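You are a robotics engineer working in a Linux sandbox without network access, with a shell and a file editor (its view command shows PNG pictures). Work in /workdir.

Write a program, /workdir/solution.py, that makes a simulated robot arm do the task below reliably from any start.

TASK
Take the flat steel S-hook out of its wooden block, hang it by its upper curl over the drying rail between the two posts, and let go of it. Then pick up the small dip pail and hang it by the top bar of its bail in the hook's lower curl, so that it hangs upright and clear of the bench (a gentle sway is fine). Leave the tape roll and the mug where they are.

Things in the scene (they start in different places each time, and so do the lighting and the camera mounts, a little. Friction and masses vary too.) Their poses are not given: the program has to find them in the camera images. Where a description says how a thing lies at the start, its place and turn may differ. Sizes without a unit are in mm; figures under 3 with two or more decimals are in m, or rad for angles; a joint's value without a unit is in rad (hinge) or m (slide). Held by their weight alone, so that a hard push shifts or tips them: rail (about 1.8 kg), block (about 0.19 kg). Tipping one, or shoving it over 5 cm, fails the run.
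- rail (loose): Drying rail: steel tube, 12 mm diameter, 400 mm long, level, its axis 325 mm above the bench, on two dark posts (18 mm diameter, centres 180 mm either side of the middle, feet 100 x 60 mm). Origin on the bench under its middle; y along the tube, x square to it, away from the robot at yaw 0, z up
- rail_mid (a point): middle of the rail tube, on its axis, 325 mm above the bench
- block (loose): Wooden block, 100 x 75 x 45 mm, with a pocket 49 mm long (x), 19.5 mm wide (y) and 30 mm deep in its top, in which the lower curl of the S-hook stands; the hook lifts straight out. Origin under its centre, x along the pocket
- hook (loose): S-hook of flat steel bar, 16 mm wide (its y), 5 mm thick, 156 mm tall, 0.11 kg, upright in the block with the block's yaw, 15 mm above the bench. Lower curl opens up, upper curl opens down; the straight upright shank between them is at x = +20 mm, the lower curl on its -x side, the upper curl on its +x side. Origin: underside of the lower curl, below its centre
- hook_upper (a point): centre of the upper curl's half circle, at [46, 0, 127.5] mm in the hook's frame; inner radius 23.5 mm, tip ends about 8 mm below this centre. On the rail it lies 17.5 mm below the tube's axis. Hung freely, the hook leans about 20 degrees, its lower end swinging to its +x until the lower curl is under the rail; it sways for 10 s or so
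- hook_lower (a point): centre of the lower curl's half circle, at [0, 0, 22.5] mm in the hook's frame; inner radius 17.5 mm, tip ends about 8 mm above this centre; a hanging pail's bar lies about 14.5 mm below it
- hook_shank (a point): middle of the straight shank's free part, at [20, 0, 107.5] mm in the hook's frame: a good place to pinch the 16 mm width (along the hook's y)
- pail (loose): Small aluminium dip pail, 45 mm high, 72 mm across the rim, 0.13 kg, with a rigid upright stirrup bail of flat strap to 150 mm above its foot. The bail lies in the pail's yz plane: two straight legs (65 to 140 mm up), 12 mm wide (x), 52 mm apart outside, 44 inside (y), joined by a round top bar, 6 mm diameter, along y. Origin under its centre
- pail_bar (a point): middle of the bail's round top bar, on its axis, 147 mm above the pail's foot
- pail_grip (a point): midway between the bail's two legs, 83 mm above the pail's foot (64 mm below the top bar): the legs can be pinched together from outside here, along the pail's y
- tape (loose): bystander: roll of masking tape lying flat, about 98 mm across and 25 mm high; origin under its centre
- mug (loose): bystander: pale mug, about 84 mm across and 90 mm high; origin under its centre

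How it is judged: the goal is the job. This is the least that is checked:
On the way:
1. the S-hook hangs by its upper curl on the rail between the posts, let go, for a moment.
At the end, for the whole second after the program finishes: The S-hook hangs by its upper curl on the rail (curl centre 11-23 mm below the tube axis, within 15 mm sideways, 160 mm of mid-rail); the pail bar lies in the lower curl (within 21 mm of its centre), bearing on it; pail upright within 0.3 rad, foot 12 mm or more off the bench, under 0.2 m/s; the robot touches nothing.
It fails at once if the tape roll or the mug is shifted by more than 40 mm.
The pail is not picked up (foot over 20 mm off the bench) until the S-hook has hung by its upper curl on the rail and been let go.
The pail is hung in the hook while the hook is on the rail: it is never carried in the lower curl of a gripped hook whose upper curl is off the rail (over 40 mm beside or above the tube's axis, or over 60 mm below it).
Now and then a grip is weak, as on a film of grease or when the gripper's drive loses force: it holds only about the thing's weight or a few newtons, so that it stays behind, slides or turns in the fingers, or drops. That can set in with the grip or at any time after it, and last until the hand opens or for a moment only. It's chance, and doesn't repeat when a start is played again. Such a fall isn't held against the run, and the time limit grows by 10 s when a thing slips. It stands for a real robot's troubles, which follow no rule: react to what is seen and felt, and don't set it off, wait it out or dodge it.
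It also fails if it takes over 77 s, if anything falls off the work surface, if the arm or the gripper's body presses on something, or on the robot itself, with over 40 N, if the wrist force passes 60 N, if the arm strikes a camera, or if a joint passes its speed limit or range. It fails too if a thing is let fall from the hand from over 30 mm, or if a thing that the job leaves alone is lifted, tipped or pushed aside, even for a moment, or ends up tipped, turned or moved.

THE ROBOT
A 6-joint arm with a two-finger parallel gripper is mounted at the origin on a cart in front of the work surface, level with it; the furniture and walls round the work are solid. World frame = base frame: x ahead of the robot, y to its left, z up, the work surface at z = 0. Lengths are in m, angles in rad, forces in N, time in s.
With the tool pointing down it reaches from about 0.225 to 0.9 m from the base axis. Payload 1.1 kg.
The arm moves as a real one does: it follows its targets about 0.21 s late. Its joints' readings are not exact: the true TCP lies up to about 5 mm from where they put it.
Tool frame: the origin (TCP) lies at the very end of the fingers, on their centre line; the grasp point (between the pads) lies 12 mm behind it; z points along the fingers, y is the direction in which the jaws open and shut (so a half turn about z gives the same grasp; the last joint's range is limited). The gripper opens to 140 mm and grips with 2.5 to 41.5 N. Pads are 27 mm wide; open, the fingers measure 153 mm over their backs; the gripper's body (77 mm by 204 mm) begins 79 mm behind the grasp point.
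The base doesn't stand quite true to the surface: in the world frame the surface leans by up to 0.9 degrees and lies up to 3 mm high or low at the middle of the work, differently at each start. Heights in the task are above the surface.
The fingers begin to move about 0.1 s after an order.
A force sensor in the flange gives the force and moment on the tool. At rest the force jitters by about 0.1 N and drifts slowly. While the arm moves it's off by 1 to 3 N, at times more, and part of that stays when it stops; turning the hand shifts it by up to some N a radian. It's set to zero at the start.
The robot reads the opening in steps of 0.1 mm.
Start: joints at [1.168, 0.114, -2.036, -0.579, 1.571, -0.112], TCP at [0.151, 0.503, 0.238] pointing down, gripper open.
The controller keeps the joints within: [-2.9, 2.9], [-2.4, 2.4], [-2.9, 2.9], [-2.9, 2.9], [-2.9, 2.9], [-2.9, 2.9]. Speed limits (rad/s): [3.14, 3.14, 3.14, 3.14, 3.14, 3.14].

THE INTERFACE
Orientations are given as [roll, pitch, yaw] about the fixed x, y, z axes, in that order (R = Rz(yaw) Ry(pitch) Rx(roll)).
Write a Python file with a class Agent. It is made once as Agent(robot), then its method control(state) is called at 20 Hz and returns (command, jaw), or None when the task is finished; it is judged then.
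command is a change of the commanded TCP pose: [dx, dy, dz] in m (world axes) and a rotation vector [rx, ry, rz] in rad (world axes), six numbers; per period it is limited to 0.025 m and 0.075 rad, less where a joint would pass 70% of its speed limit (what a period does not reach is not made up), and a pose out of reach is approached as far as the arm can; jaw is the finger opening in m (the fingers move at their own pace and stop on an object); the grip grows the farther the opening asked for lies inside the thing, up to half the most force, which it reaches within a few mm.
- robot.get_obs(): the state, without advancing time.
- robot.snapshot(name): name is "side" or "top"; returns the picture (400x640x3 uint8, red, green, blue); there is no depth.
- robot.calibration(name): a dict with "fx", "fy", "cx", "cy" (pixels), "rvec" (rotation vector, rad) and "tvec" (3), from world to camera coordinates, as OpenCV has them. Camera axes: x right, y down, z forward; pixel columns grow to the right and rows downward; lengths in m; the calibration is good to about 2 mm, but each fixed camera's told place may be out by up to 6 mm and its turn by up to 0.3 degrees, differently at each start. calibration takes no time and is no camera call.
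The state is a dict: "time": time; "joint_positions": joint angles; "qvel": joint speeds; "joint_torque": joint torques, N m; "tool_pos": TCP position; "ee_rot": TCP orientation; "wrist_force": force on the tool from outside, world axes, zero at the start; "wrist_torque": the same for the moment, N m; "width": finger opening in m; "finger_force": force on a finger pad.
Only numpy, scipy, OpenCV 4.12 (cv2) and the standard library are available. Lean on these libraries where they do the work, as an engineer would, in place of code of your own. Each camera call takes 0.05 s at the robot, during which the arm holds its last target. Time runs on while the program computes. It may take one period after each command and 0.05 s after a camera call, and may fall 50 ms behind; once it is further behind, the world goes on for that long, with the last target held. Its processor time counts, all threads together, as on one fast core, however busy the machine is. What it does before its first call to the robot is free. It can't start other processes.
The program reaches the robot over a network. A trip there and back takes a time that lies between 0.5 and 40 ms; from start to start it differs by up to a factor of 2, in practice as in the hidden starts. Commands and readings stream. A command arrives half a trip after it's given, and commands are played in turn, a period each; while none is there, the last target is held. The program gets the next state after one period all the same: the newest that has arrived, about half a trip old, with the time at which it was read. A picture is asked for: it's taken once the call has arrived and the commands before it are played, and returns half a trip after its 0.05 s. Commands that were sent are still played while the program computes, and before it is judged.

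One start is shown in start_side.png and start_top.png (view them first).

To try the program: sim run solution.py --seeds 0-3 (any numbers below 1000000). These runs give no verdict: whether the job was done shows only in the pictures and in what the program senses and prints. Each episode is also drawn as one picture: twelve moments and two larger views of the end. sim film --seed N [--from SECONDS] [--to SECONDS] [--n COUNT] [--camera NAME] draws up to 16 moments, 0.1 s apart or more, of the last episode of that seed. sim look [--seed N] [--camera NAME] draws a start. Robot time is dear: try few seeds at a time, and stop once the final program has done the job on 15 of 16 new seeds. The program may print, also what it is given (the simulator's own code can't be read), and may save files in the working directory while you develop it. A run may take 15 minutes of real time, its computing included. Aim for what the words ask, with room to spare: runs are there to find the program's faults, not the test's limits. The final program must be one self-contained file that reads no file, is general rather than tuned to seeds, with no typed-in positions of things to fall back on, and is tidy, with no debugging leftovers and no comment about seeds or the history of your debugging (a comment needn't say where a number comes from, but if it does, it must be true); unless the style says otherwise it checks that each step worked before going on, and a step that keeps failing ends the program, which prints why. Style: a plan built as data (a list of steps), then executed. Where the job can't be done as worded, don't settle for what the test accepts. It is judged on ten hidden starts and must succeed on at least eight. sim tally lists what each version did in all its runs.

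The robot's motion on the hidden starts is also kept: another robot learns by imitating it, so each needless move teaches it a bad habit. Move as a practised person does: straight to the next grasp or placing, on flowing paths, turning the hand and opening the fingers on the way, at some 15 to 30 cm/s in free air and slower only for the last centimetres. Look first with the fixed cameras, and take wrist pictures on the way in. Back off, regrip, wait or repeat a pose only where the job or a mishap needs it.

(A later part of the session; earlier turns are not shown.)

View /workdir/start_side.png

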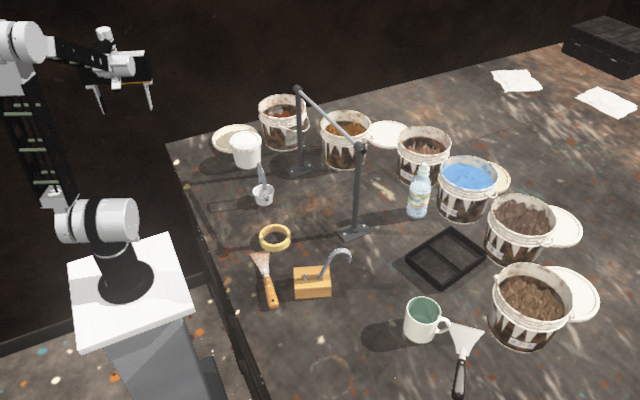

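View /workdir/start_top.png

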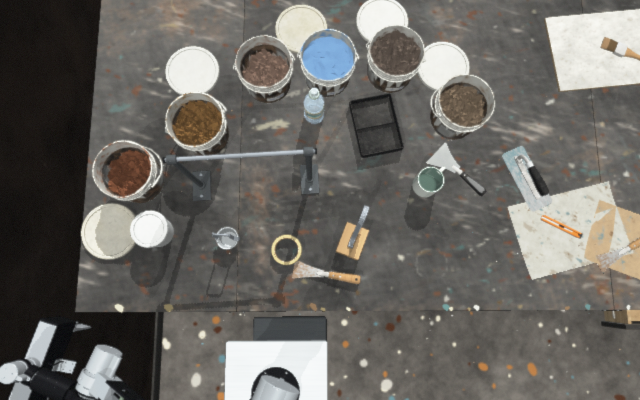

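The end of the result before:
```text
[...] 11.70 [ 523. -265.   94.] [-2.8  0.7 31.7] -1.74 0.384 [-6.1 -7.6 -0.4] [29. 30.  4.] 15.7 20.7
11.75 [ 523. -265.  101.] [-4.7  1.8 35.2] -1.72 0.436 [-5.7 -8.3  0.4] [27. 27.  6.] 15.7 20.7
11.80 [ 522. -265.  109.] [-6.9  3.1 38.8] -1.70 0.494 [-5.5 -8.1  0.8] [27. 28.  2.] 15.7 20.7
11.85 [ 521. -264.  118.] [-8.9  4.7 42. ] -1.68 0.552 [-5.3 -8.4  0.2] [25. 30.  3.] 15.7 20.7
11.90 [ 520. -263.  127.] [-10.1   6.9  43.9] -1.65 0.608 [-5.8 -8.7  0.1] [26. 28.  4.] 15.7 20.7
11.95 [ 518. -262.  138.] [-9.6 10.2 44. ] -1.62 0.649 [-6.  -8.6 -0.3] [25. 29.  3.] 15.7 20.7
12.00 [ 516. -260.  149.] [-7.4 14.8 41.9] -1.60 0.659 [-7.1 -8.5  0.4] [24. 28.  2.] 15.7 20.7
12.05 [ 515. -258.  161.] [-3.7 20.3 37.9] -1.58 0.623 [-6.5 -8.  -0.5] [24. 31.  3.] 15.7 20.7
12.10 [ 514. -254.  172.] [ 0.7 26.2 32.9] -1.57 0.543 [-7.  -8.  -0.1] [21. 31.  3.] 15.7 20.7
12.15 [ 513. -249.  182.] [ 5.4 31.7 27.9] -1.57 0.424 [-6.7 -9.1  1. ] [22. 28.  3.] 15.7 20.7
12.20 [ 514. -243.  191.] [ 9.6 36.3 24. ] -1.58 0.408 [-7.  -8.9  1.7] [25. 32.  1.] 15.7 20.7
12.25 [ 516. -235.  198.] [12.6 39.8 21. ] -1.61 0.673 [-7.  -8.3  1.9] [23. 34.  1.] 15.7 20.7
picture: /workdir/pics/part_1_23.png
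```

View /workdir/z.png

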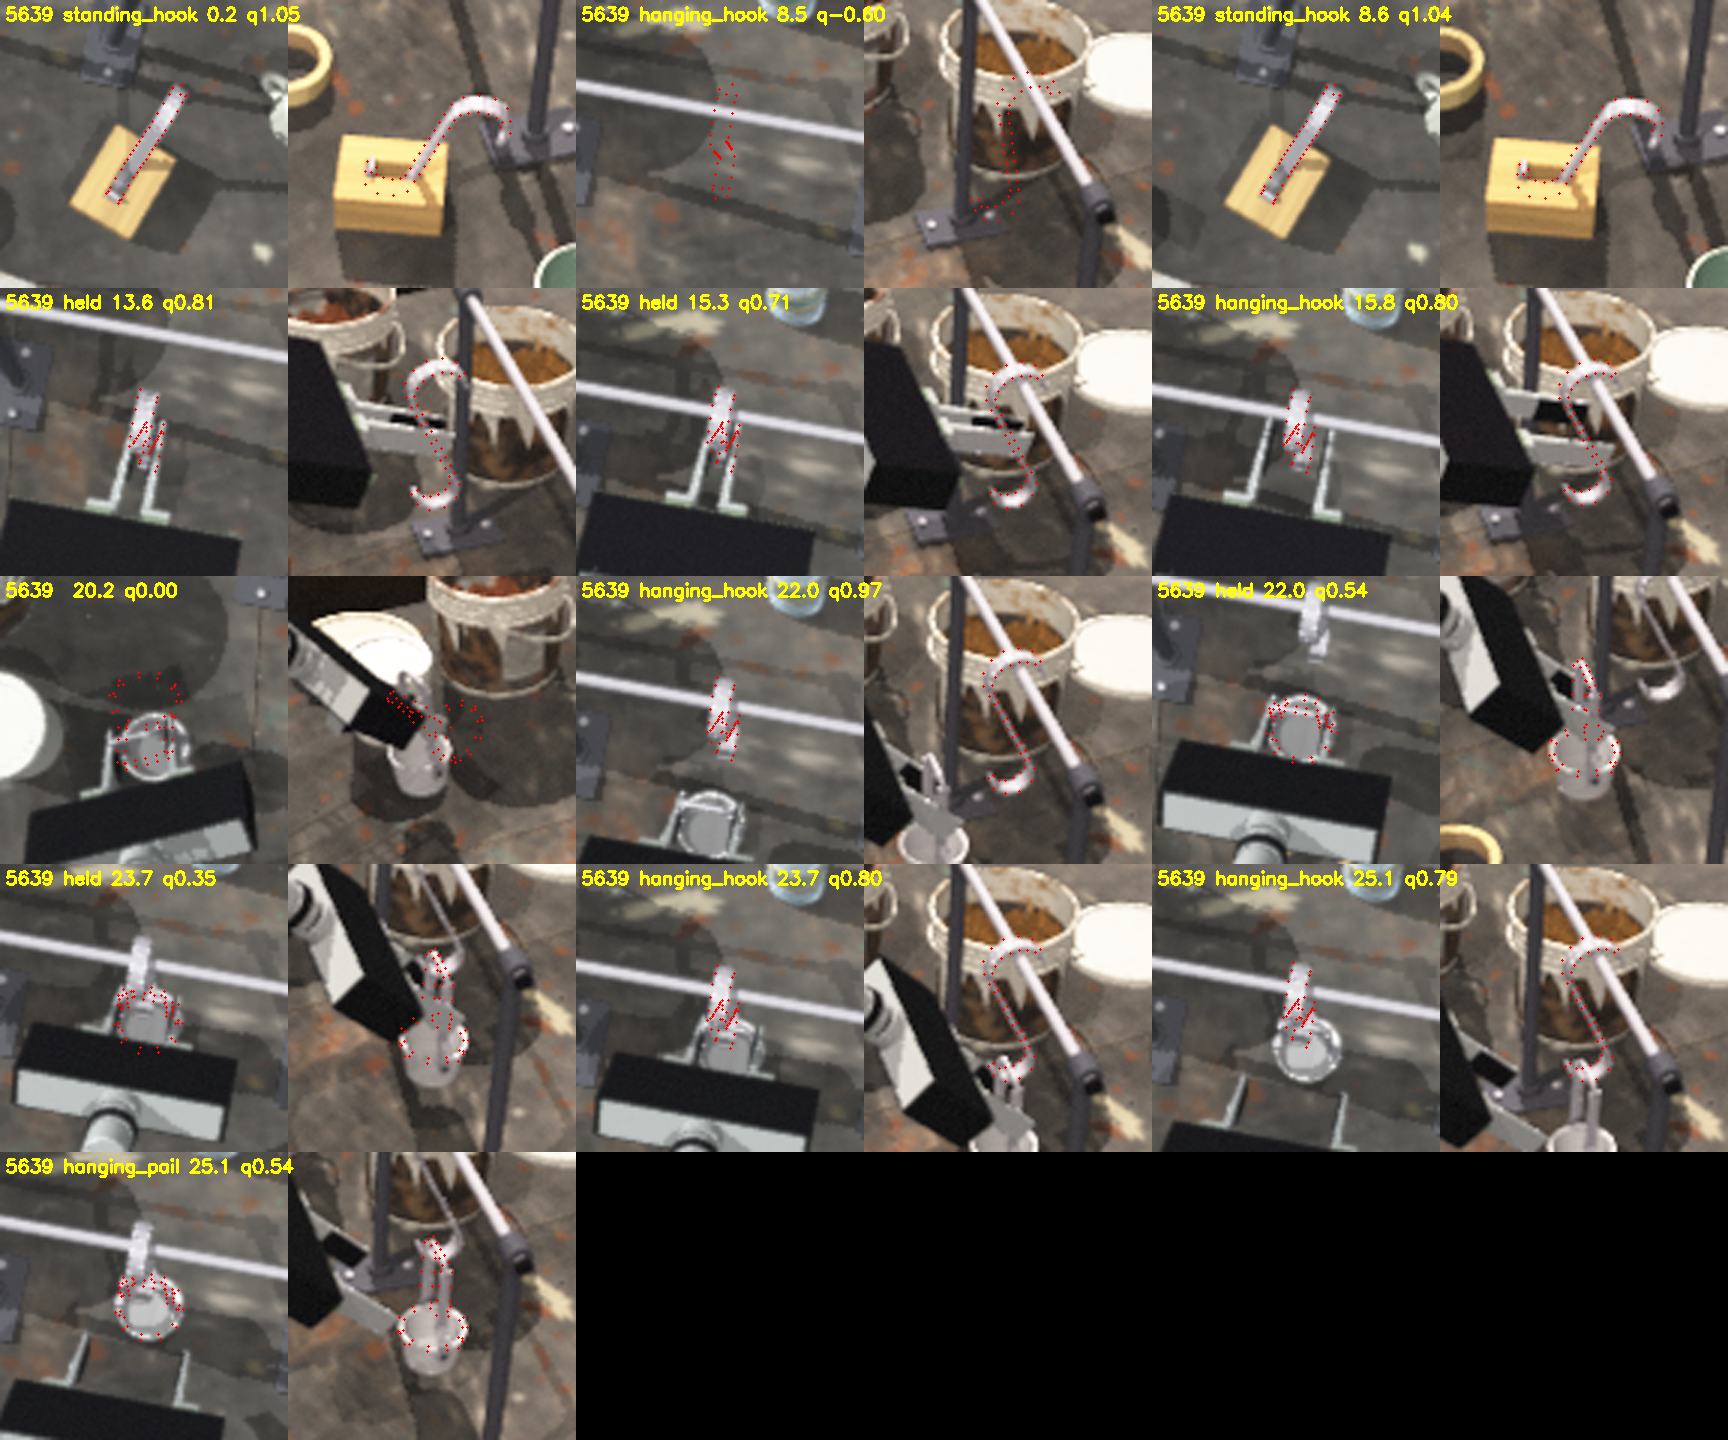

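```bash
cd /workdir && wc -l solution.py && sed -n 1,460p solution.py
```

```bash
cd /workdir && sed -n 461,900p solution.py
```

```text
905 solution.py
"""Hang the S-hook on the drying rail, then hang the dip pail in the hook.

Things are found by fitting models of their bars to the edges in both fixed cameras. Before each
hanging move the thing is measured again in the fingers, so that errors of the arm and of the
cameras cancel, and once more before the fingers open.
"""
from collections import Counter, namedtuple
from itertools import product

import cv2
import numpy as np
from numpy.linalg import inv, norm
from scipy.optimize import brentq, least_squares
from scipy.spatial.transform import Rotation

cv2.setNumThreads(1)

# A step is a method of Agent. If it fails, its recovery is run and names the step to go on with;
# a step without one is tried again.
Step = namedtuple("Step", "action recovery")
PLAN = [
    Step("survey", None),
    Step("grip_hook", "recover_hook"),
    Step("carry_hook", "recover_hook"),
    Step("hang_hook", "recover_hook"),
    Step("release_hook", "recover_hook"),
    Step("grip_pail", "recover_pail"),
    Step("lift_pail", "recover_pail"),
    Step("carry_pail", "recover_pail"),
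    Step("hang_pail", "recover_pail"),
    Step("release_pail", "recover_pail"),
    Step("check_result", "recover_pail"),
]
TRIES = 4

MM = 1e-3
X, Y, Z = np.eye(3)
ORIGIN = np.zeros(3)
CAMERAS = ("top", "side")

# The things, each in its own frame.
RAIL_MID = np.array([0, 0, 325]) * MM
HOOK_UPPER = np.array([46, 0, 127.5]) * MM
HOOK_LOWER = np.array([0, 0, 22.5]) * MM
HOOK_HANG = 17.5 * MM           # the upper curl's centre below the tube's axis
HOOK_LEAN = np.radians(-25)     # pitch of the hook hanging at rest
CALM = 0.08                     # less lean than this from rest is no sway to speak of
PAIL_RIM = np.array([0, 0, 45]) * MM
PAIL_BAR = np.array([0, 0, 147]) * MM
HOOK_WIDTH, PAIL_WIDTH = 16 * MM, 52 * MM

# The robot.
GRASP_POINT = np.array([0, 0, -12]) * MM
BODY_CENTRE, BODY_HALF = np.array([(0, 0, -136), (38.5, 102, 45)]) * MM
SHOULDER_HEIGHT, SIDE_OFFSET, UPPER_ARM, FOREARM = 0.2455, 0.0587, 0.4367, 0.3802
WRIST_LINK, HAND_LENGTH = 0.1538, 0.233
WRIST_RANGE = 2.82

# Grips. The hook's way onto the rail is given as places of the tube in the hook's frame, the pail's
# way into the hook as places of its bar from the lower curl's centre, in the rail's axes.
HOOK_GRIP, HOOK_TILTS, HOOK_OPENING = np.array([23, 0, 81]) * MM, np.radians(np.arange(25, 51, 2.5)), 0.065
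PAIL_GRIP, PAIL_TILTS, PAIL_OPENING = np.array([0, 0, 93]) * MM, np.radians(np.arange(45, 56, 2.5)), 0.095
TUBE_BEFORE, TUBE_ENTRY = np.array([(118, 0, 80), (51, 0, 107)]) * MM
BAR_BEFORE, BAR_ENTRY, BAR_SEAT = np.array([(-75, 0, 19), (-5, 0, 19), (0, 0, -15.5)]) * MM
BAR_STEADYING = np.array([-26, 0, -7]) * MM

# Motion.
PERIOD, SMOOTHING = 0.05, 9     # s, periods
FAST, MEDIUM, SLOW = 0.27, 0.16, 0.07
TURN_SPEED, JOINT_SPEED = 0.9, 1.5
CONTACT_FORCE = 5.0

# The least match that counts as seen.
SEEN_RAIL, SEEN_BLOCK, SEEN_HOOK, SEEN_PAIL, SEEN_PLATE, SEEN_MOVED = 0.6, 0.7, 0.36, 0.28, 1.2, 0.2


# ---------------------------------------------------------------- poses

def pose(position=ORIGIN, yaw=0.0, pitch=0.0, roll=0.0):
    """4x4 pose from a position and fixed-axis angles."""
    T = np.eye(4)
    T[:3, :3] = Rotation.from_euler("xyz", [roll, pitch, yaw]).as_matrix()
    T[:3, 3] = position
    return T


def at(T, points):
    """Points of frame T, in the frame that T is given in."""
    return np.asarray(points) @ T[:3, :3].T + T[:3, 3]


def heading(T):
    """Yaw of a frame, taken from its y axis."""
    return np.arctan2(-T[0, 1], T[1, 1])


def nudged(T, deltas, pivot=ORIGIN):
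    """T shifted by deltas[:, :3] and turned by deltas[:, 3:] about a pivot, all in its own axes."""
    deltas = np.array(deltas, float)
    D = np.tile(np.eye(4), (len(deltas), 1, 1))
    D[:, :3, :3] = Rotation.from_rotvec(deltas[:, 3:]).as_matrix()
    D[:, :3, 3] = deltas[:, :3] + pivot - D[:, :3, :3] @ pivot
    return T @ D


def grid(x=(0,), y=(0,), z=(0,), pitch=(0,), yaw=(0,)):
    """Every combination of these offsets, as deltas."""
    return list(product(x, y, z, (0,), pitch, yaw))


def span(reach, step):
    return np.arange(-reach, reach + step / 2, step)


# ---------------------------------------------------------------- shapes

def stroke(path, count, width, depth=None, across=Y, shade=1.0):
    """Samples along a bar (mm). Columns: point, tangent, two half axes, roundness, shade.

    The bar is round unless it has a depth. Shade weighs it, and is negative for a dark bar.
    """
    path = np.asarray(path, float)
    run = np.r_[0, np.cumsum(norm(np.diff(path, axis=0), axis=1))]
    ends = np.column_stack([np.interp(np.linspace(0, run[-1], count + 1), run, c) for c in path.T])
    tangent = np.diff(ends, axis=0)
    tangent /= norm(tangent, axis=1, keepdims=True)
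    normal = np.cross(tangent, across)
    return np.column_stack([(ends[1:] + ends[:-1]) / 2 * MM, tangent,
                            np.cross(normal, tangent) * width / 2 * MM, normal * (depth or width) / 2 * MM,
                            np.full(count, depth is None), np.full(count, shade)]).astype(np.float32)


def arc(centre, radius, u, v, start, stop):
    angle = np.radians(np.linspace(start, stop, 40))[:, None]
    return np.asarray(centre) + radius * (np.cos(angle) * u + np.sin(angle) * v)


def bolt(centre):
    """A bright bolt head, as two short bars that cross."""
    return np.vstack([stroke([centre - along, centre + along], 2, 10, 2, across, shade=2.0)
                      for along, across in ((X, Y), (Y, X))])


RAIL = np.vstack([stroke([(0, -163, 325), (0, 163, 325)], 40, 12, across=X, shade=1.3),
                  *(stroke([(0, y, 25), (0, y, 305)], 16, 18, shade=-0.7) for y in (-180, 180)),
                  *(bolt((x, y, 6)) for x in (-36, 36) for y in (-180, 180))])
HOOK = stroke(np.vstack([(-20, 0, 30.5), arc((0, 0, 22.5), 20, X, Z, 180, 360),
                         arc((46, 0, 127.5), 26, X, Z, 180, 0), (72, 0, 119.5)]), 66, 16, 5)
HOOK_ABOVE_BLOCK = HOOK[HOOK[:, 2] > 0.04]
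PAIL = np.vstack([stroke(arc((0, 0, 44), 34.5, X, Y, 0, 360), 32, 4, across=Z),
                  stroke([(0, -25, 147), (0, 25, 147)], 14, 6, across=X, shade=1.5),
                  *(stroke([(0, y, 65), (0, y, 143)], 12, 12, 4, across=X, shade=0.6) for y in (-24, 24)),
                  *(stroke([(0, 0, z - 5), (0, 0, z + 5)], 2, d, shade=0.8) for z, d in ((8, 54), (18, 58), (28, 66)))])
PAIL_BODY = PAIL[PAIL[:, 2] < 0.05]
BLOCK_CORNERS = np.array(list(product((-50, 50), (-37.5, 37.5), (0, 45)))) * MM
# The pale plate on the back of the gripper's body, in the tool frame.
HAND_PLATE = np.vstack([stroke([(-14, 0, -192), (14, 0, -192)], 10, 197, 1, shade=2.0),
                        *(stroke([(0, y, -192), (0, y + 50, -192)], 5, 40, 1, across=X) for y in (-90, 40))])


# ---------------------------------------------------------------- matching shapes to pictures

class Camera:
    def __init__(self, calibration):
        self.focal = np.array([calibration["fx"], calibration["fy"]])
        self.centre = np.array([calibration["cx"], calibration["cy"]])
        self.from_world = nudged(np.eye(4), [np.r_[np.ravel(calibration["tvec"]), np.ravel(calibration["rvec"])]])[0]

    @property
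    def position(self):
        return inv(self.from_world)[:3, 3]

    def project(self, points, correction=np.eye(4)):
        p = at(correction @ self.from_world, points)
        return p[..., :2] / p[..., 2:] * self.focal + self.centre

    def on_plane(self, pixels, height):
        """The world points at this height that are seen at these pixels."""
        rays = np.column_stack([(pixels - self.centre) / self.focal, np.ones(len(pixels))]) @ self.from_world[:3, :3]
        return self.position + rays * (height - self.position[2]) / rays[:, 2:]

    def outline(self, shape, poses):
        """For each pose and sample of a shape: pixel, unit normal, half width, and how far it is seen side-on."""
        T = (self.from_world @ poses).astype(np.float32)
        p, tangent, a, b = (T[:, :3, :3].transpose(1, 0, 2) @ shape[:, k:k + 3].T for k in (0, 3, 6, 9))
        p += T[:, :3, 3].T[..., None]
        u, v = p[0] / p[2], p[1] / p[2]
        nu, nv = v * tangent[2] - tangent[1], tangent[0] - u * tangent[2]
        length = np.sqrt(nu * nu + nv * nv) + 1e-9
        nu, nv = nu / length, nv / length
        nw = -(nu * u + nv * v)
        a, b = (np.abs(nu * axis[0] + nv * axis[1] + nw * axis[2]) for axis in (a, b))
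        (fx, fy), (cx, cy) = self.focal.tolist(), self.centre.tolist()
        half = np.where(shape[:, 12] > 0, np.sqrt(a * a + b * b), a + b) * fx / p[2]
        return u * fx + cx, v * fy + cy, nu, nv, np.maximum(half, 0.9), np.minimum(1.5 * length, 1)


def sample(image, u, v):
    return cv2.remap(image, np.asarray(u, np.float32), np.asarray(v, np.float32), cv2.INTER_LINEAR)


def gradient(channel, blur):
    smooth = cv2.GaussianBlur(channel, (0, 0), blur)
    return [cv2.Sobel(smooth, cv2.CV_32F, dx, dy, ksize=1, scale=0.5) for dx, dy in ((1, 0), (0, 1))]


def edge_field(channel, blur):
    """Image gradient, scaled by the local contrast so that faint and strong edges count nearly alike."""
    gx, gy = gradient(channel, blur)
    contrast = cv2.sqrt(cv2.GaussianBlur(gx * gx + gy * gy, (0, 0), 2.0) + 50 / blur)
    return cv2.merge([gx / contrast, gy / contrast])


class View:
    """One picture. Given the picture of the start, shapes only match where it has changed since."""

    def __init__(self, camera, image, start_image=None):
        self.camera, self.image = camera, image
        self.grey = np.minimum(image[..., 1], image[..., 2]).astype(np.float32)     # wood and paint come out dark
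        self.edges = edge_field(self.grey, 0.6)
        self.changed = None
        if start_image is not None:
            change = np.maximum.reduce(cv2.split(cv2.absdiff(image, start_image))).astype(np.float32)
            self.changed = np.clip((change - 6) / 16, 0, 1)
            self.changed_edges = cv2.merge(gradient(self.changed, 0.6))

    def match(self, shape, poses):
        """How well a shape shows in the picture at each pose: about 0 for not at all, 1 for very well."""
        u, v, nu, nv, half, side_on = self.camera.outline(shape, poses)

        def inward_steps(field):
            for side in (-1, 1):
                g = sample(field, u + side * half * nu, v + side * half * nv)
                yield -side * (g[..., 0] * nu + g[..., 1] * nv)

        left, right = (np.maximum(step * np.sign(shape[:, 13]), 0) for step in inward_steps(self.edges))
        value = (left + right) / 8 + 0.75 * np.sqrt(left * right)
        if self.changed is not None:
            value += sum(inward_steps(self.changed_edges)) + sample(self.changed, u, v) - 1
        return (value * side_on * np.abs(shape[:, 13])).mean(1)


def match(shape, views, poses):
    return sum(view.match(shape, poses) for view in views) / len(views)


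def maximise(score, spread, rounds, count):
    """Cross-entropy search for the deltas with the best score; spread is their expected size."""
    rng = np.random.default_rng(0)
    spread = np.asarray(spread, float)
    mean, covariance = np.zeros(6), np.eye(6)
    for k in range(rounds):
        trials = rng.multivariate_normal(mean, covariance, count if k else 3 * count, method="cholesky")
        trials[0] = mean
        values = score(trials * spread) - 0.004 * (trials ** 2).sum(1)
        best = trials[np.argsort(-values)[:count // 8]]
        mean = best[:6].mean(0)
        covariance = 0.25 * covariance + 0.75 * (best - mean).T @ (best - mean) / len(best) + 1e-6 * np.eye(6)
    return mean * spread, float(score(mean[None] * spread)[0])


Found = namedtuple("Found", "pose quality")


def best_found(candidates):
    return max(candidates, key=lambda found: found.quality, default=Found(None, 0.0))


def fit(shape, views, guess, spread, pivot=ORIGIN, rounds=9, count=120):
    """The pose near a guess at which a shape matches the views best."""
    delta, quality = maximise(lambda deltas: match(shape, views, nudged(guess, deltas, pivot)), spread, rounds, count)
    return Found(nudged(guess, [delta], pivot)[0], quality)


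def search(shape, views, guesses, spread, pivot=ORIGIN, keep=1, **effort):
    """Fit from the most promising of many guesses."""
    guesses = np.array(guesses)
    promising = guesses[np.argsort(-match(shape[::2], views, guesses))[:keep]]
    return best_found(fit(shape, views, guess, spread, pivot, **effort) for guess in promising)


def on_bench(shift, turn, height=0.0):
    """Spread for a thing that stands upright."""
    return [shift, shift, height, 0, 0, turn]


# ---------------------------------------------------------------- finding the things

def in_reach(point):
    return point[0] > 0.15 and 0.25 < np.hypot(point[0], point[1]) < 0.85


def find_rail(top):
    """From above the tube is a long bright line; the posts and their feet fix its ends."""
    ridges = cv2.morphologyEx(top.grey, cv2.MORPH_TOPHAT, np.ones((7, 7), np.uint8)) > 35
    lines = cv2.HoughLinesP(ridges.astype(np.uint8), 1, np.pi / 360, 50, minLineLength=70, maxLineGap=4)
    guesses = []
    for line in [] if lines is None else lines:
        a, b = top.camera.on_plane(line.reshape(2, 2), RAIL_MID[2])
        middle = (a + b) / 2 - RAIL_MID
        along = (b - a) * np.sign(np.cross(middle, b - a)[2])
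        if in_reach(middle):
            guesses += list(nudged(pose(middle, np.arctan2(-along[0], along[1])), grid(y=span(0.084, 0.003))))
    return search(RAIL, [top], guesses, on_bench(0.004, 0.015), keep=3, rounds=6, count=64) if guesses else Found(None, 0.0)


def woodiness(view):
    return view.image[..., 0].astype(np.float32) - view.image[..., 2]


def fit_block(view, guess):
    """Fit the block's silhouette to the edge of the wood-coloured patch."""
    field = edge_field(woodiness(view), 0.8)
    hull = cv2.convexHull(view.camera.project(at(guess, BLOCK_CORNERS)).astype(np.float32), returnPoints=False).ravel()
    shares = np.linspace(0.1, 0.9, 9)[:, None]

    def score(deltas):
        T = nudged(guess, deltas)
        corners = view.camera.project(BLOCK_CORNERS[hull] @ T[:, :3, :3].transpose(0, 2, 1) + T[:, None, :3, 3])
        sides = np.roll(corners, -1, axis=1) - corners
        pixels = (corners[:, :, None] + shares * sides[:, :, None]).reshape(len(T), -1, 2)
        g = sample(field, pixels[..., 0], pixels[..., 1]).reshape(len(T), len(hull), -1, 2).mean(2)
        return (g[..., 1] * sides[..., 0] - g[..., 0] * sides[..., 1]).sum(1) / norm(sides, axis=2).sum(1)

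    delta, quality = maximise(score, on_bench(0.007, 0.06), 8, 100)
    return Found(nudged(guess, [delta])[0], quality)


def find_block(top):
    """The wood-coloured patch that is most like the block."""
    mask = ((woodiness(top) > 45) & (top.image[..., 0] > 110)).astype(np.uint8)
    mask = cv2.morphologyEx(mask, cv2.MORPH_CLOSE, np.ones((5, 5), np.uint8))
    mask = cv2.morphologyEx(mask, cv2.MORPH_OPEN, np.ones((3, 3), np.uint8))
    candidates = []
    for contour in cv2.findContours(mask, cv2.RETR_EXTERNAL, cv2.CHAIN_APPROX_SIMPLE)[0]:
        centre, size, angle = cv2.minAreaRect(top.camera.on_plane(contour[:, 0], 0.04)[:, :2].astype(np.float32))
        if in_reach(centre) and 0.08 < max(size) < 0.135 and 0.06 < min(size) < 0.105:
            candidates += [fit_block(top, pose((*centre, 0), np.radians(angle + turn))) for turn in (0, 90)]
    return best_found(candidates)


def find_pail(top, side):
    """The bright ring of the rim's size that has a bail over it. Gives its pose according to each camera."""
    radius = 34.5 * MM * top.camera.focal[0] / (top.camera.position[2] - PAIL_RIM[2])
    off_ring = np.hypot(*np.mgrid[-17:18, -17:18]) - radius
    ring, outside = np.exp(-off_ring ** 2 / 2), np.exp(-(off_ring - 3) ** 2 / 2)
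    response = cv2.filter2D(top.grey, -1, ring / ring.sum() - outside / outside.sum())
    peaks = np.argwhere((response == cv2.dilate(response, np.ones((15, 15), np.uint8))) & (response > 15))
    peaks = peaks[np.argsort(-response[tuple(peaks.T)])]
    places = [place for place in top.camera.on_plane(peaks[:, ::-1], PAIL_RIM[2]) - PAIL_RIM if in_reach(place)]
    return best_found(fit_pail((top, side), place) for place in places[:5])


def fit_pail(views, place):
    """Centre the round body in each view by itself, then take the bail's yaw from both."""
    quick = dict(rounds=5, count=48)
    nearby = nudged(pose(place), grid(x=span(0.018, 0.003), y=span(0.018, 0.003)))
    centres = [search(PAIL_BODY, [view], nearby, on_bench(0.002, 0), **quick).pose for view in views]
    yaws = span(1.55, 0.05)
    turned = [nudged(centre, grid(x=span(0.002, 0.002), y=span(0.002, 0.002), yaw=yaws)).reshape(-1, len(yaws), 4, 4)
              for centre in centres]
    best = np.argmax(sum(view.match(PAIL, T.reshape(-1, 4, 4)).reshape(T.shape[:2]).max(0) for view, T in zip(views, turned)))
    fits = [search(PAIL, [view], T[:, best], on_bench(0.002, 0.03), **quick) for view, T in zip(views, turned)]
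    return Found([found.pose for found in fits], np.mean([found.quality for found in fits]))


def align_cameras(cameras, sightings):
    """Correct the told camera poses, within their tolerances, so that they agree about the things seen.

    A sighting is (marks on a thing, its pose according to each camera). Returns the things' poses.
    """
    seen = [[camera.project(at(T, marks)) for camera, T in zip(cameras, poses)] for marks, poses in sightings]
    middle = np.mean([poses[0][:3, 3] for _, poses in sightings], axis=0)
    tolerances = np.r_[np.tile([0.003] * 3 + [0.0025] * 3, 2), 0.002, 0.008, 0.008]    # cameras, then the surface

    def unpack(x):
        surface = nudged(np.eye(4), [(0, 0, *x[12:15], 0)], middle)[0]
        things = [surface @ poses[0] @ pose((dx, dy, 0), turn)
                  for (_, poses), (dx, dy, turn) in zip(sightings, x[15:].reshape(-1, 3))]
        return nudged(np.eye(4), x[:12].reshape(2, 6)), things

    def residuals(x):
        corrections, things = unpack(x)
        errors = [(camera.project(at(thing, marks), correction) - pixels).ravel() / 0.5
                  for (marks, _), thing, in_cameras in zip(sightings, things, seen)
                  for camera, correction, pixels in zip(cameras, corrections, in_cameras)]
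        return np.concatenate([x[:15] / tolerances, *errors])

    corrections, things = unpack(least_squares(residuals, np.zeros(15 + 3 * len(sightings)), method="lm").x)
    for camera, correction in zip(cameras, corrections):
        camera.from_world = correction @ camera.from_world
    return things


def find_standing_hook(views, block):
    """The hook stands in the block's pocket, either way round, and may lean on the pocket's edge."""
    guesses = [block @ pose((0, 0, 15 * MM) + HOOK_LOWER, yaw, pitch) @ pose(-HOOK_LOWER)
               for yaw in (0, np.pi) for pitch in np.arange(-0.2, 0.6, 0.03)]
    return search(HOOK_ABOVE_BLOCK, views, guesses, [0.002, 0.001, 0.002, 0.01, 0.04, 0.01], HOOK_LOWER, keep=2)


def find_hand(top, tool):
    """The tool's pose as the top camera sees it, near the pose that is read."""
    guesses = nudged(tool, grid(x=span(0.018, 0.003), y=span(0.018, 0.002)))
    return search(HAND_PLATE, [top], guesses, [0.003, 0.002, 0, 0, 0, 0.005], rounds=5, count=64)


def find_held(shape, views, expected, grip, most_turn):
    """A thing in the fingers: about where it is expected, unless it clearly has slid or turned."""
    spread = [0.003, 0.001, 0.003, 0.005, most_turn / 20, 0.005]
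    near = fit(shape, views, expected, spread, grip)
    turned = nudged(expected, grid(pitch=span(most_turn, 0.075)), grip)
    slid = nudged(np.eye(4), grid(x=span(0.012, 0.003), z=np.arange(-0.072, 0.01, 0.003)))
    far = search(shape, views, (turned[:, None] @ slid).reshape(-1, 4, 4), spread, grip, keep=3, rounds=7)
    if far.quality < near.quality + 0.05:
        return near
    swung = nudged(far.pose, grid(pitch=span(most_turn / 2, 0.03)), shape[shape[:, 2] > 0.12, :3].mean(0))
    return best_found([far, search(shape, views, swung, spread, grip, keep=2)])


def find_hanging_hook(views, rail, along):
    """The hook on the rail, about this far from its middle, at any lean it can swing to."""
    rest = rail @ pose(RAIL_MID + (0, along, -HOOK_HANG), 0, HOOK_LEAN) @ pose(-HOOK_UPPER)
    guesses = nudged(rest, grid(y=span(0.009, 0.003), pitch=span(0.8, 0.04)), HOOK_UPPER)
    return search(HOOK, views, guesses, [0.002, 0.003, 0.002, 0.005, 0.03, 0.01], HOOK_UPPER)


def find_hanging_pail(views, rail, hook):
    """The pail with its bar in the hook's lower curl."""
    rest = rail.copy()
    rest[:3, 3] = at(hook, HOOK_LOWER) + rail[:3, :3] @ (BAR_SEAT - PAIL_BAR)
    guesses = nudged(rest, grid(x=span(0.004, 0.004), y=span(0.012, 0.004), pitch=span(0.24, 0.04)), PAIL_BAR)
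    return search(PAIL, views, guesses, [0.002, 0.003, 0.002, 0.03, 0.03, 0.05], PAIL_BAR)


# ---------------------------------------------------------------- the hand and the arm

def hand_pose(grasp_point, yaw, tilt):
    """Tool pose for a grasp point, with the fingers tilted forward from straight down."""
    return pose(grasp_point, yaw, -tilt, np.pi) @ pose(-GRASP_POINT)


def backed(tool, distance):
    return tool @ pose(-distance * Z)


def raised(tool, height):
    return pose(height * Z) @ tool


def arm_angles(tool):
    """The angles of the first four joints at a tool pose."""
    wrist = at(tool, -HAND_LENGTH * Z)
    turn = np.arctan2(wrist[1], wrist[0]) - np.arcsin(SIDE_OFFSET / np.hypot(*wrist[:2]))
    ahead = np.array([np.cos(turn), np.sin(turn), 0])
    tilt = np.arctan2(tool[:3, 2] @ ahead, -tool[2, 2])
    r, z = wrist @ ahead - WRIST_LINK * np.cos(tilt), wrist[2] - WRIST_LINK * np.sin(tilt) - SHOULDER_HEIGHT
    elbow = np.arccos(np.clip((r * r + z * z - UPPER_ARM ** 2 - FOREARM ** 2) / (2 * UPPER_ARM * FOREARM), -1, 1))
    shoulder = np.arctan2(r, z) - np.arctan2(FOREARM * np.sin(elbow), UPPER_ARM + FOREARM * np.cos(elbow))
    return np.array([turn, shoulder, -elbow, np.pi / 2 - tilt - shoulder - elbow])
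```

```text


def reachable(tool, pivot=GRASP_POINT):
    """The pose, tilted about a point of the tool towards straight down as far as the wrist's range needs."""
    def tilted(angle):
        return nudged(tool, [(0, 0, 0, 0, -angle, 0)], pivot)[0]

    def room(angle):
        return arm_angles(tilted(angle))[3] + WRIST_RANGE

    if arm_angles(tool)[3] + WRIST_RANGE > -1e-3:
        return tool
    if room(1.2) < 0:
        raise Setback("the arm cannot reach there")
    return tilted(brentq(room, 0, 1.2, xtol=1e-4))


def body_clearance(tool, rail):
    """Distance between the gripper's body and the rail's tube and posts."""
    points = at(inv(tool) @ rail, RAIL[:, :3])
    return norm(np.maximum(np.abs(points - BODY_CENTRE) - BODY_HALF, 0), axis=1).min() - 9 * MM


def advanced(poses, shift, turn, progress):
    """Poses moved by these shares of a shift and a turn, both in world axes."""
    moved = np.broadcast_to(poses, (len(progress), 4, 4)).copy()
    moved[:, :3, 3] += np.outer(progress, shift)
    moved[:, :3, :3] = Rotation.from_rotvec(np.outer(progress, turn)).as_matrix() @ moved[:, :3, :3]
    return moved


def difference(start, goal):
    """The shift and the turn, in world axes, from one pose to another."""
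    return goal[:3, 3] - start[:3, 3], Rotation.from_matrix(goal[:3, :3] @ start[:3, :3].T).as_rotvec()


def trajectory(start, legs):
    """Tool poses, one a period, along legs of (pose, speed), with smooth start, corners and stop."""
    pieces, clock, last = [], 0.0, start
    for goal, speed in legs:
        shift, turn = difference(last, goal)
        angles = [arm_angles(T) for T in advanced(last, shift, turn, np.linspace(0, 1, 11))]
        steepest = 10 * np.abs(np.diff(angles, axis=0)).max()
        duration = max(norm(shift) / speed, norm(turn) / TURN_SPEED, steepest / JOINT_SPEED, 1e-6)
        pieces.append((clock, duration, shift, turn))
        clock, last = clock + duration, goal
    window = np.hanning(SMOOTHING + 2)[1:-1]
    times = np.arange(2 - SMOOTHING, np.ceil(clock / PERIOD) + SMOOTHING) * PERIOD
    poses = start
    for begin, duration, shift, turn in pieces:
        progress = np.convolve(np.clip((times - begin) / duration, 0, 1), window / window.sum(), "valid")
        poses = advanced(poses, shift, turn, progress)
    return poses


# ---------------------------------------------------------------- the agent

class Setback(Exception):
    """A step did not work."""


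def seen(found, least, complaint):
    if found.quality < least:
        raise Setback(complaint)
    return found.pose


class Agent:
    """Steps and moves are generators that yield one (command, jaw) a period."""

    def __init__(self, robot):
        self.robot = robot
        self.cameras = self.start_images = None
        self.state = self.target = None
        self.jaw = 0.14
        self.rail = self.block = self.hook = self.pail = None   # poses where they last stood or hung
        self.held_width = None      # width of the thing in the fingers, if any
        self.in_hand = None         # its pose in the tool frame
        self.side_error = 0.0       # how far along the tool's y the cameras see the fingers from their reading
        self.hook_sways = False
        self.way_out = []           # legs that clear the last release; they begin the next move
        self.commands = self.execute(PLAN)

    def control(self, state):
        self.state = state
        return next(self.commands, None)

    def execute(self, plan):
        self.target = self.tool
        actions, failures, index = [step.action for step in plan], Counter(), 0
        while index < len(plan):
            action, recovery = plan[index]
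            try:
                yield from getattr(self, action)()
                index += 1
            except Setback as setback:
                print(f"{self.state['time']:.1f} s, {action}: {setback}")
                failures[action] += 1
                try:
                    if failures[action] >= TRIES:
                        raise Setback(f"{action} failed {TRIES} times")
                    if recovery:
                        index = actions.index((yield from getattr(self, recovery)()))
                except Setback as reason:
                    print(f"Stopped: {reason}")
                    return
        print(f"Done at {self.state['time']:.1f} s: the pail hangs in the hook on the rail.")

    # ------------------------------------------------------------ sensing

    @property
    def tool(self):
        roll, pitch, yaw = self.state["ee_rot"]
        return pose(self.state["tool_pos"], yaw, pitch, roll)

    def look(self, for_changes=True):
        images = [self.robot.snapshot(name) for name in CAMERAS]
        self.state = self.robot.get_obs()
        starts = self.start_images if for_changes else [None] * len(images)
        return [View(*parts) for parts in zip(self.cameras, images, starts)]

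    def sight_hand(self, top_image):
        """Update the hand's sideways error, if its plate shows well enough."""
        found = find_hand(View(self.cameras[0], top_image), self.tool)
        if found.quality >= SEEN_PLATE:
            self.side_error = (inv(self.tool) @ found.pose)[1, 3]

    def measure_held(self, shape, views, most_turn):
        """Update where the thing sits in the fingers, if it shows well enough, and return its pose."""
        self.sight_hand(views[0].image)
        grip = at(inv(self.in_hand), GRASP_POINT) * (1, 0, 1)
        self.in_hand[1, 3] += self.side_error - at(self.in_hand, grip)[1]   # it lies midway between the fingers
        found = find_held(shape, views, self.tool @ self.in_hand, grip, most_turn)
        if found.quality >= SEEN_MOVED:
            self.in_hand = inv(self.tool) @ found.pose
        return self.tool @ self.in_hand

    def hanging_hook(self, views):
        along = at(inv(self.rail) @ self.hook, HOOK_UPPER)[1]
        return seen(find_hanging_hook(views, self.rail, along), SEEN_MOVED, "the hook is not hanging on the rail")

    def note_hook(self, views):
        """Update where the hook hangs; for one that sways, where it will come to rest."""
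        self.hook = self.hanging_hook(views)
        swing = self.lean(self.hook) - HOOK_LEAN
        self.hook_sways |= abs(swing) > CALM
        if self.hook_sways:
            tube_top = at(inv(self.hook) @ self.rail, RAIL_MID + 6 * MM * Z)
            self.hook = nudged(self.hook, grid(pitch=[-swing]), tube_top)[0]

    def lean(self, hook):
        up = (inv(self.rail) @ hook)[:3, 2]
        return np.arctan2(up[0], up[2])

    def bar_offset(self, pail, hook):
        """The pail's bar from the centre of the hook's lower curl, in the rail's axes."""
        return (at(pail, PAIL_BAR) - at(hook, HOOK_LOWER)) @ self.rail[:3, :3]

    # ------------------------------------------------------------ moving

    def command(self, goal):
        change = np.concatenate(difference(self.target, goal))
        self.target = goal
        yield change, self.jaw
        if self.held_width and self.state["width"] < self.held_width - 0.006:
            self.held_width = None
            raise Setback("it slipped out of the fingers")

    def wait(self, seconds):
        for _ in range(round(seconds / PERIOD)):
            yield from self.command(self.target)

    def move(self, *legs, guarded=False):
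        return self.follow(trajectory(self.target, legs), guarded)

    def follow(self, poses, guarded=False):
        """One pose a period. A guarded move stops where it feels something; returns whether it did."""
        force = np.array(self.state["wrist_force"])
        for goal in poses:
            yield from self.command(reachable(goal))
            if guarded and norm(self.state["wrist_force"] - force) > CONTACT_FORCE:
                for stop in advanced(self.target, *difference(self.target, self.tool), (0.5, 1)):
                    yield from self.command(stop)
                return True
        return False

    def settle(self):
        """Let the arm catch up with its target."""
        for _ in range(12):
            yield from self.wait(PERIOD)
            if np.abs(self.state["qvel"]).max() < 0.04:
                break
        if norm(self.target[:3, 3] - self.tool[:3, 3]) > 0.012:
            self.target = self.tool     # the controller left out part of a command

    def clear_of_rail(self, tool, distance):
        """The pose, drawn back if need be so that the fingers are at least this far before the rail."""
        excess = max(at(inv(self.rail), tool[:3, 3])[0] + distance, 0)
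        return pose(-excess * self.rail[:3, 0]) @ tool

    def pick(self, thing, grip, tilts, opening, width):
        """Go to the thing in one flowing move and pinch it, at the first tilt that keeps the hand off the posts.

        A picture on the way in centres the fingers, so that they do not drag the thing or its block aside.
        """
        grasps = [reachable(hand_pose(at(thing, grip), heading(thing), tilt) @ pose(-self.side_error * Y)) for tilt in tilts]
        grasp = next((T for T in grasps if body_clearance(T, self.rail) > 0.02), grasps[-1])
        legs, self.way_out, self.jaw = self.way_out, [], opening
        legs += [(reachable(backed(grasp, 0.12)), FAST), (backed(grasp, 0.025), MEDIUM), (grasp, SLOW)]
        approach, last_stretch = np.split(trajectory(self.target, legs), [-12])
        yield from self.follow(approach)
        allowed_for, image = self.side_error, self.robot.snapshot("top")
        self.state = self.robot.get_obs()
        self.sight_hand(image)
        blend = np.sin(np.linspace(0, np.pi / 2, len(last_stretch))) ** 2
        yield from self.follow(advanced(last_stretch, (allowed_for - self.side_error) * grasp[:3, 1], ORIGIN, blend))
        self.jaw = 0.0
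        for _ in range(24):
            before = self.state["width"]
            yield from self.wait(PERIOD)
            if self.state["width"] < width + 0.012 and abs(self.state["width"] - before) < 0.0005:
                break
        if abs(self.state["width"] - width) > 0.004:
            raise Setback(f"the fingers closed to {self.state['width'] / MM:.0f} mm, not {width / MM:.0f}")
        self.held_width, self.in_hand = width, inv(self.tool) @ thing

    def let_go(self, opening):
        self.held_width, self.jaw = None, opening
        for _ in range(20):
            yield from self.wait(PERIOD)
            if self.state["width"] > opening - 0.025:
                return
        raise Setback("the fingers did not open")

    def holding(self, frame, point):
        """Tool pose that puts a point of the held thing at a frame's origin, turned like it if the wrist allows."""
        return reachable(frame @ pose(-np.asarray(point)) @ inv(self.in_hand), at(self.in_hand, point))

    def hook_at_rail(self, tube, lean):
        return self.holding(self.rail @ pose(RAIL_MID, 0, lean), tube)

    def pail_at_hook(self, offset):
        curl = self.rail.copy()
        curl[:3, 3] = at(self.hook, HOOK_LOWER)
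        return self.holding(curl @ pose(offset), PAIL_BAR)

    def move_bar(self, way, end):
        """Take the pail's bar through these offsets from the lower curl, slowly to the last."""
        yield from self.move(*[(self.pail_at_hook(offset), MEDIUM) for offset in way],
                             (self.pail_at_hook(end), SLOW), guarded=True)

    # ------------------------------------------------------------ the steps

    def survey(self):
        yield from self.wait(PERIOD)
        self.cameras = [Camera(self.robot.calibration(name)) for name in CAMERAS]
        top, side = views = self.look(for_changes=False)
        self.start_images = [view.image for view in views]
        rail = seen(find_rail(top), SEEN_RAIL, "the rail is not to be seen")
        block = seen(find_block(top), SEEN_BLOCK, "the block is not to be seen")
        pail_poses = seen(find_pail(top, side), SEEN_PAIL, "the pail is not to be seen")
        near_rail = nudged(rail, grid(x=span(0.021, 0.003), y=span(0.024, 0.003)))
        rail, self.block, pail = align_cameras(self.cameras, [
            (list(product((0,), (-0.18, 0.18), (0.05, RAIL_MID[2]))),
             (rail, search(RAIL, [side], near_rail, on_bench(0.003, 0.01), keep=2).pose)),
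            (BLOCK_CORNERS[1::2], (block, fit_block(side, block).pose)),
            ([PAIL_RIM, PAIL_BAR], pail_poses)])
        self.rail = fit(RAIL, views, rail, on_bench(0.002, 0.005, 0.002)).pose
        self.pail = fit(PAIL, views, pail, on_bench(0.002, 0.08, 0.002)).pose
        self.hook = seen(find_standing_hook(views, self.block), SEEN_HOOK, "the hook is not to be seen in the block")

    def grip_hook(self):
        yield from self.pick(self.hook, HOOK_GRIP, HOOK_TILTS, HOOK_OPENING, HOOK_WIDTH)

    def carry_hook(self):
        """Rise in the hook's own plane until the fingers would be clear of a hook left behind, then go to the rail."""
        backwards = at(pose(yaw=heading(self.hook)), -X)
        beyond_rail = at(inv(self.rail), self.target[:3, 3])[0]
        out = raised(self.target, 0.05)
        clear = pose(0.07 * Z + np.clip(beyond_rail + 0.14, 0, 0.06) * backwards) @ out
        yield from self.move((out, MEDIUM), (clear, FAST), (self.hook_at_rail(TUBE_BEFORE, HOOK_LEAN), FAST))

    def hang_hook(self):
        """Pass the upper curl over the tube and lower it, leaning as it will hang so that it hardly sways."""
        touched = False
        for attempt in range(TRIES + 1):
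            yield from self.settle()
            hook = self.measure_held(HOOK, self.look(), 0.9)
            x, _, z = RAIL_MID - at(inv(self.rail) @ hook, HOOK_UPPER)
            in_curl = np.hypot(x, z) < 0.026
            if in_curl and ((abs(x) < 0.008 and z > 0.009) or (touched and z > 0)):
                self.hook = hook
                self.hook_sways = abs(self.lean(hook) - HOOK_LEAN) > CALM
                return
            if attempt == TRIES:
                raise Setback("the upper curl does not come to lie on the tube")
            tube = at(inv(hook) @ self.rail, RAIL_MID)
            way = [] if in_curl else [TUBE_ENTRY]
            if not in_curl and tube[2] > 0.1 and (tube[0] > 0.065 or tube[2] > 0.15):
                way = [(TUBE_BEFORE[0], 0, tube[2]), TUBE_BEFORE, TUBE_ENTRY]   # the hook sits too low to pass over
            lean = self.lean(hook) + np.clip(HOOK_LEAN - self.lean(hook), -0.2, 0.2)
            lean = self.lean(self.hook_at_rail(HOOK_UPPER, lean) @ self.in_hand)
            seat = HOOK_UPPER + at(pose(pitch=-lean), (HOOK_HANG + MM) * Z)
            touched = yield from self.move(*[(self.hook_at_rail(point, lean), MEDIUM) for point in way],
                                           (self.hook_at_rail(seat, lean), SLOW), guarded=True)

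    def release_hook(self):
        yield from self.let_go(HOOK_OPENING)
        self.note_hook(self.look())
        self.way_out = [(reachable(self.clear_of_rail(self.target, 0.075)), MEDIUM)]

    def grip_pail(self):
        if self.pail[:2, 0] @ self.pail[:2, 3] < 0:
            self.pail = self.pail @ pose(yaw=np.pi)
        yield from self.pick(self.pail, PAIL_GRIP, PAIL_TILTS, PAIL_OPENING, PAIL_WIDTH)

    def lift_pail(self):
        """See that the pail comes along before moving sideways, which would tip one left behind."""
        legs = [(raised(self.target, 0.045), MEDIUM)]
        if norm(self.bar_offset(self.pail, self.hook)[:2]) < 0.06:     # it stands under the hook
            low = self.clear_of_rail(raised(self.target, 0.01), 0.07)
            legs = [(raised(self.target, 0.01), SLOW), (low, MEDIUM), (raised(low, 0.035), MEDIUM)]
        yield from self.move(*legs)
        views = self.look(for_changes=False)
        carried = self.tool @ self.in_hand
        guesses = nudged(carried, grid(span(0.004, 0.002), span(0.006, 0.002), np.arange(-0.05, 0.007, 0.002)))
        pail = guesses[np.argmax(match(PAIL, views, guesses))]
        if carried[2, 3] - pail[2, 3] > 0.018:
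            self.in_hand = inv(self.tool) @ pail
            raise Setback("the pail slides in the fingers")

    def carry_pail(self):
        """To the hook, rising early, with a bend if a post is near the way."""
        before = self.pail_at_hook(BAR_BEFORE)
        passing, = advanced(self.target, *difference(self.target, before), [0.3])
        passing[2, 3] = before[2, 3]
        yield from self.move((self.clear_of_rail(passing, 0.075), FAST), (before, FAST))

    def steady_hook(self):
        """Watch the hook for half a swing; if it sways, let it run against the pail's bar."""
        for _ in range(TRIES):
            hooks = []
            for _ in range(3):
                yield from self.wait(PERIOD)
                hooks.append(self.hanging_hook(self.look()))
            leans = [self.lean(hook) for hook in hooks]
            if np.ptp(leans) < CALM:
                self.hook, self.hook_sways = hooks[np.argsort(leans)[1]], False
                return
            yield from self.move_bar([BAR_STEADYING - 0.03 * X], BAR_STEADYING)
            yield from self.wait(1.0)
            yield from self.move_bar([BAR_STEADYING - 0.015 * X], BAR_ENTRY - 0.04 * X)
        raise Setback("the hook does not stop swaying")

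    def hang_pail(self):
        """Pass the bar over the lower curl's tip and lower it into the curl."""
        yield from self.settle()
        views = self.look()
        self.note_hook(views)
        self.measure_held(PAIL, views, 0.3)
        if at(inv(self.in_hand), GRASP_POINT)[2] > PAIL_GRIP[2] + 0.025:
            raise Setback("the pail has slid in the fingers")
        if self.hook_sways:
            yield from self.steady_hook()
        x, _, z = self.bar_offset(self.target @ self.in_hand, self.hook)
        way = [BAR_ENTRY] if z > BAR_ENTRY[2] - 0.008 else [(x, 0, BAR_ENTRY[2]), BAR_ENTRY]
        for _ in range(TRIES):
            yield from self.move_bar(way, BAR_SEAT)
            yield from self.settle()
            views = self.look()
            pail = self.measure_held(PAIL, views, 0.3)
            x, y, z = self.bar_offset(pail, self.hanging_hook(views))
            if abs(x) < 0.012 and abs(y) < 0.016 and -0.024 < z < -0.003:
                return
            if not (abs(x) < 0.018 and abs(y) < 0.016 and -0.024 < z < 0.03):
                break       # it has missed the curl
            way = []
        else:
            yield from self.move_bar([], BAR_ENTRY)
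        self.hook_sways = True
        raise Setback("the bar does not come to lie in the lower curl")

    def release_pail(self):
        yield from self.let_go(PAIL_OPENING)
        yield from self.move((reachable(raised(self.clear_of_rail(self.target, 0.07), 0.02)), MEDIUM))

    def pail_hangs(self, views):
        self.note_hook(views)
        return find_hanging_pail(views, self.rail, self.hook).quality >= SEEN_MOVED

    def check_result(self):
        if not self.pail_hangs(self.look()):
            raise Setback("the pail is not hanging in the hook")
        yield from self.wait(PERIOD)

    # ------------------------------------------------------------ recoveries

    def stand_back(self, opening):
        """Open the hand and take it out of the cameras' way, towards the base."""
        self.way_out = []
        yield from self.let_go(opening)
        bearing = np.arctan2(self.target[1, 3], self.target[0, 3])
        aside = hand_pose(at(pose(yaw=bearing), (0.36, 0, 0.27)), bearing, 0.3)
        yield from self.move((reachable(backed(self.target, 0.08)), MEDIUM), (aside, FAST))
        yield from self.settle()

    def recover_hook(self):
        if self.held_width:
            raise Setback("the hook cannot be hung, and is kept in the hand")
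        yield from self.stand_back(HOOK_OPENING)
        views = self.look()
        hanging = find_hanging_hook(views, self.rail, 0.0)
        if hanging.quality >= SEEN_MOVED:
            self.hook, self.hook_sways = hanging.pose, True
            self.note_hook(views)
            return "grip_pail"
        views = self.look(for_changes=False)
        block = seen(find_block(views[0]), SEEN_BLOCK, "the block is not to be seen")
        self.block = raised(block, self.block[2, 3] - block[2, 3])
        self.hook = seen(find_standing_hook(views, self.block), SEEN_HOOK,
                         "the hook is neither in the block nor on the rail; one lying on the bench cannot be taken up")
        return "grip_hook"

    def put_pail_back(self):
        """Stand the held pail where it was taken from, which is known to be free."""
        legs = []
        if norm((self.tool @ self.in_hand - self.pail)[:2, 3]) > 0.03:
            away = self.clear_of_rail(self.target, 0.075)
            lift = max(0.06 - (away @ self.in_hand - self.pail)[2, 3], 0)
            legs = [(away, MEDIUM), (raised(away, lift), MEDIUM), (self.holding(raised(self.pail, 0.06), ORIGIN), FAST)]
        yield from self.move(*legs, (self.holding(self.pail, ORIGIN), SLOW))
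        yield from self.settle()

    def recover_pail(self):
        if self.held_width:
            yield from self.put_pail_back()
        yield from self.stand_back(PAIL_OPENING)
        if self.pail_hangs(self.look()):
            return "check_result"
        views = self.look(for_changes=False)
```

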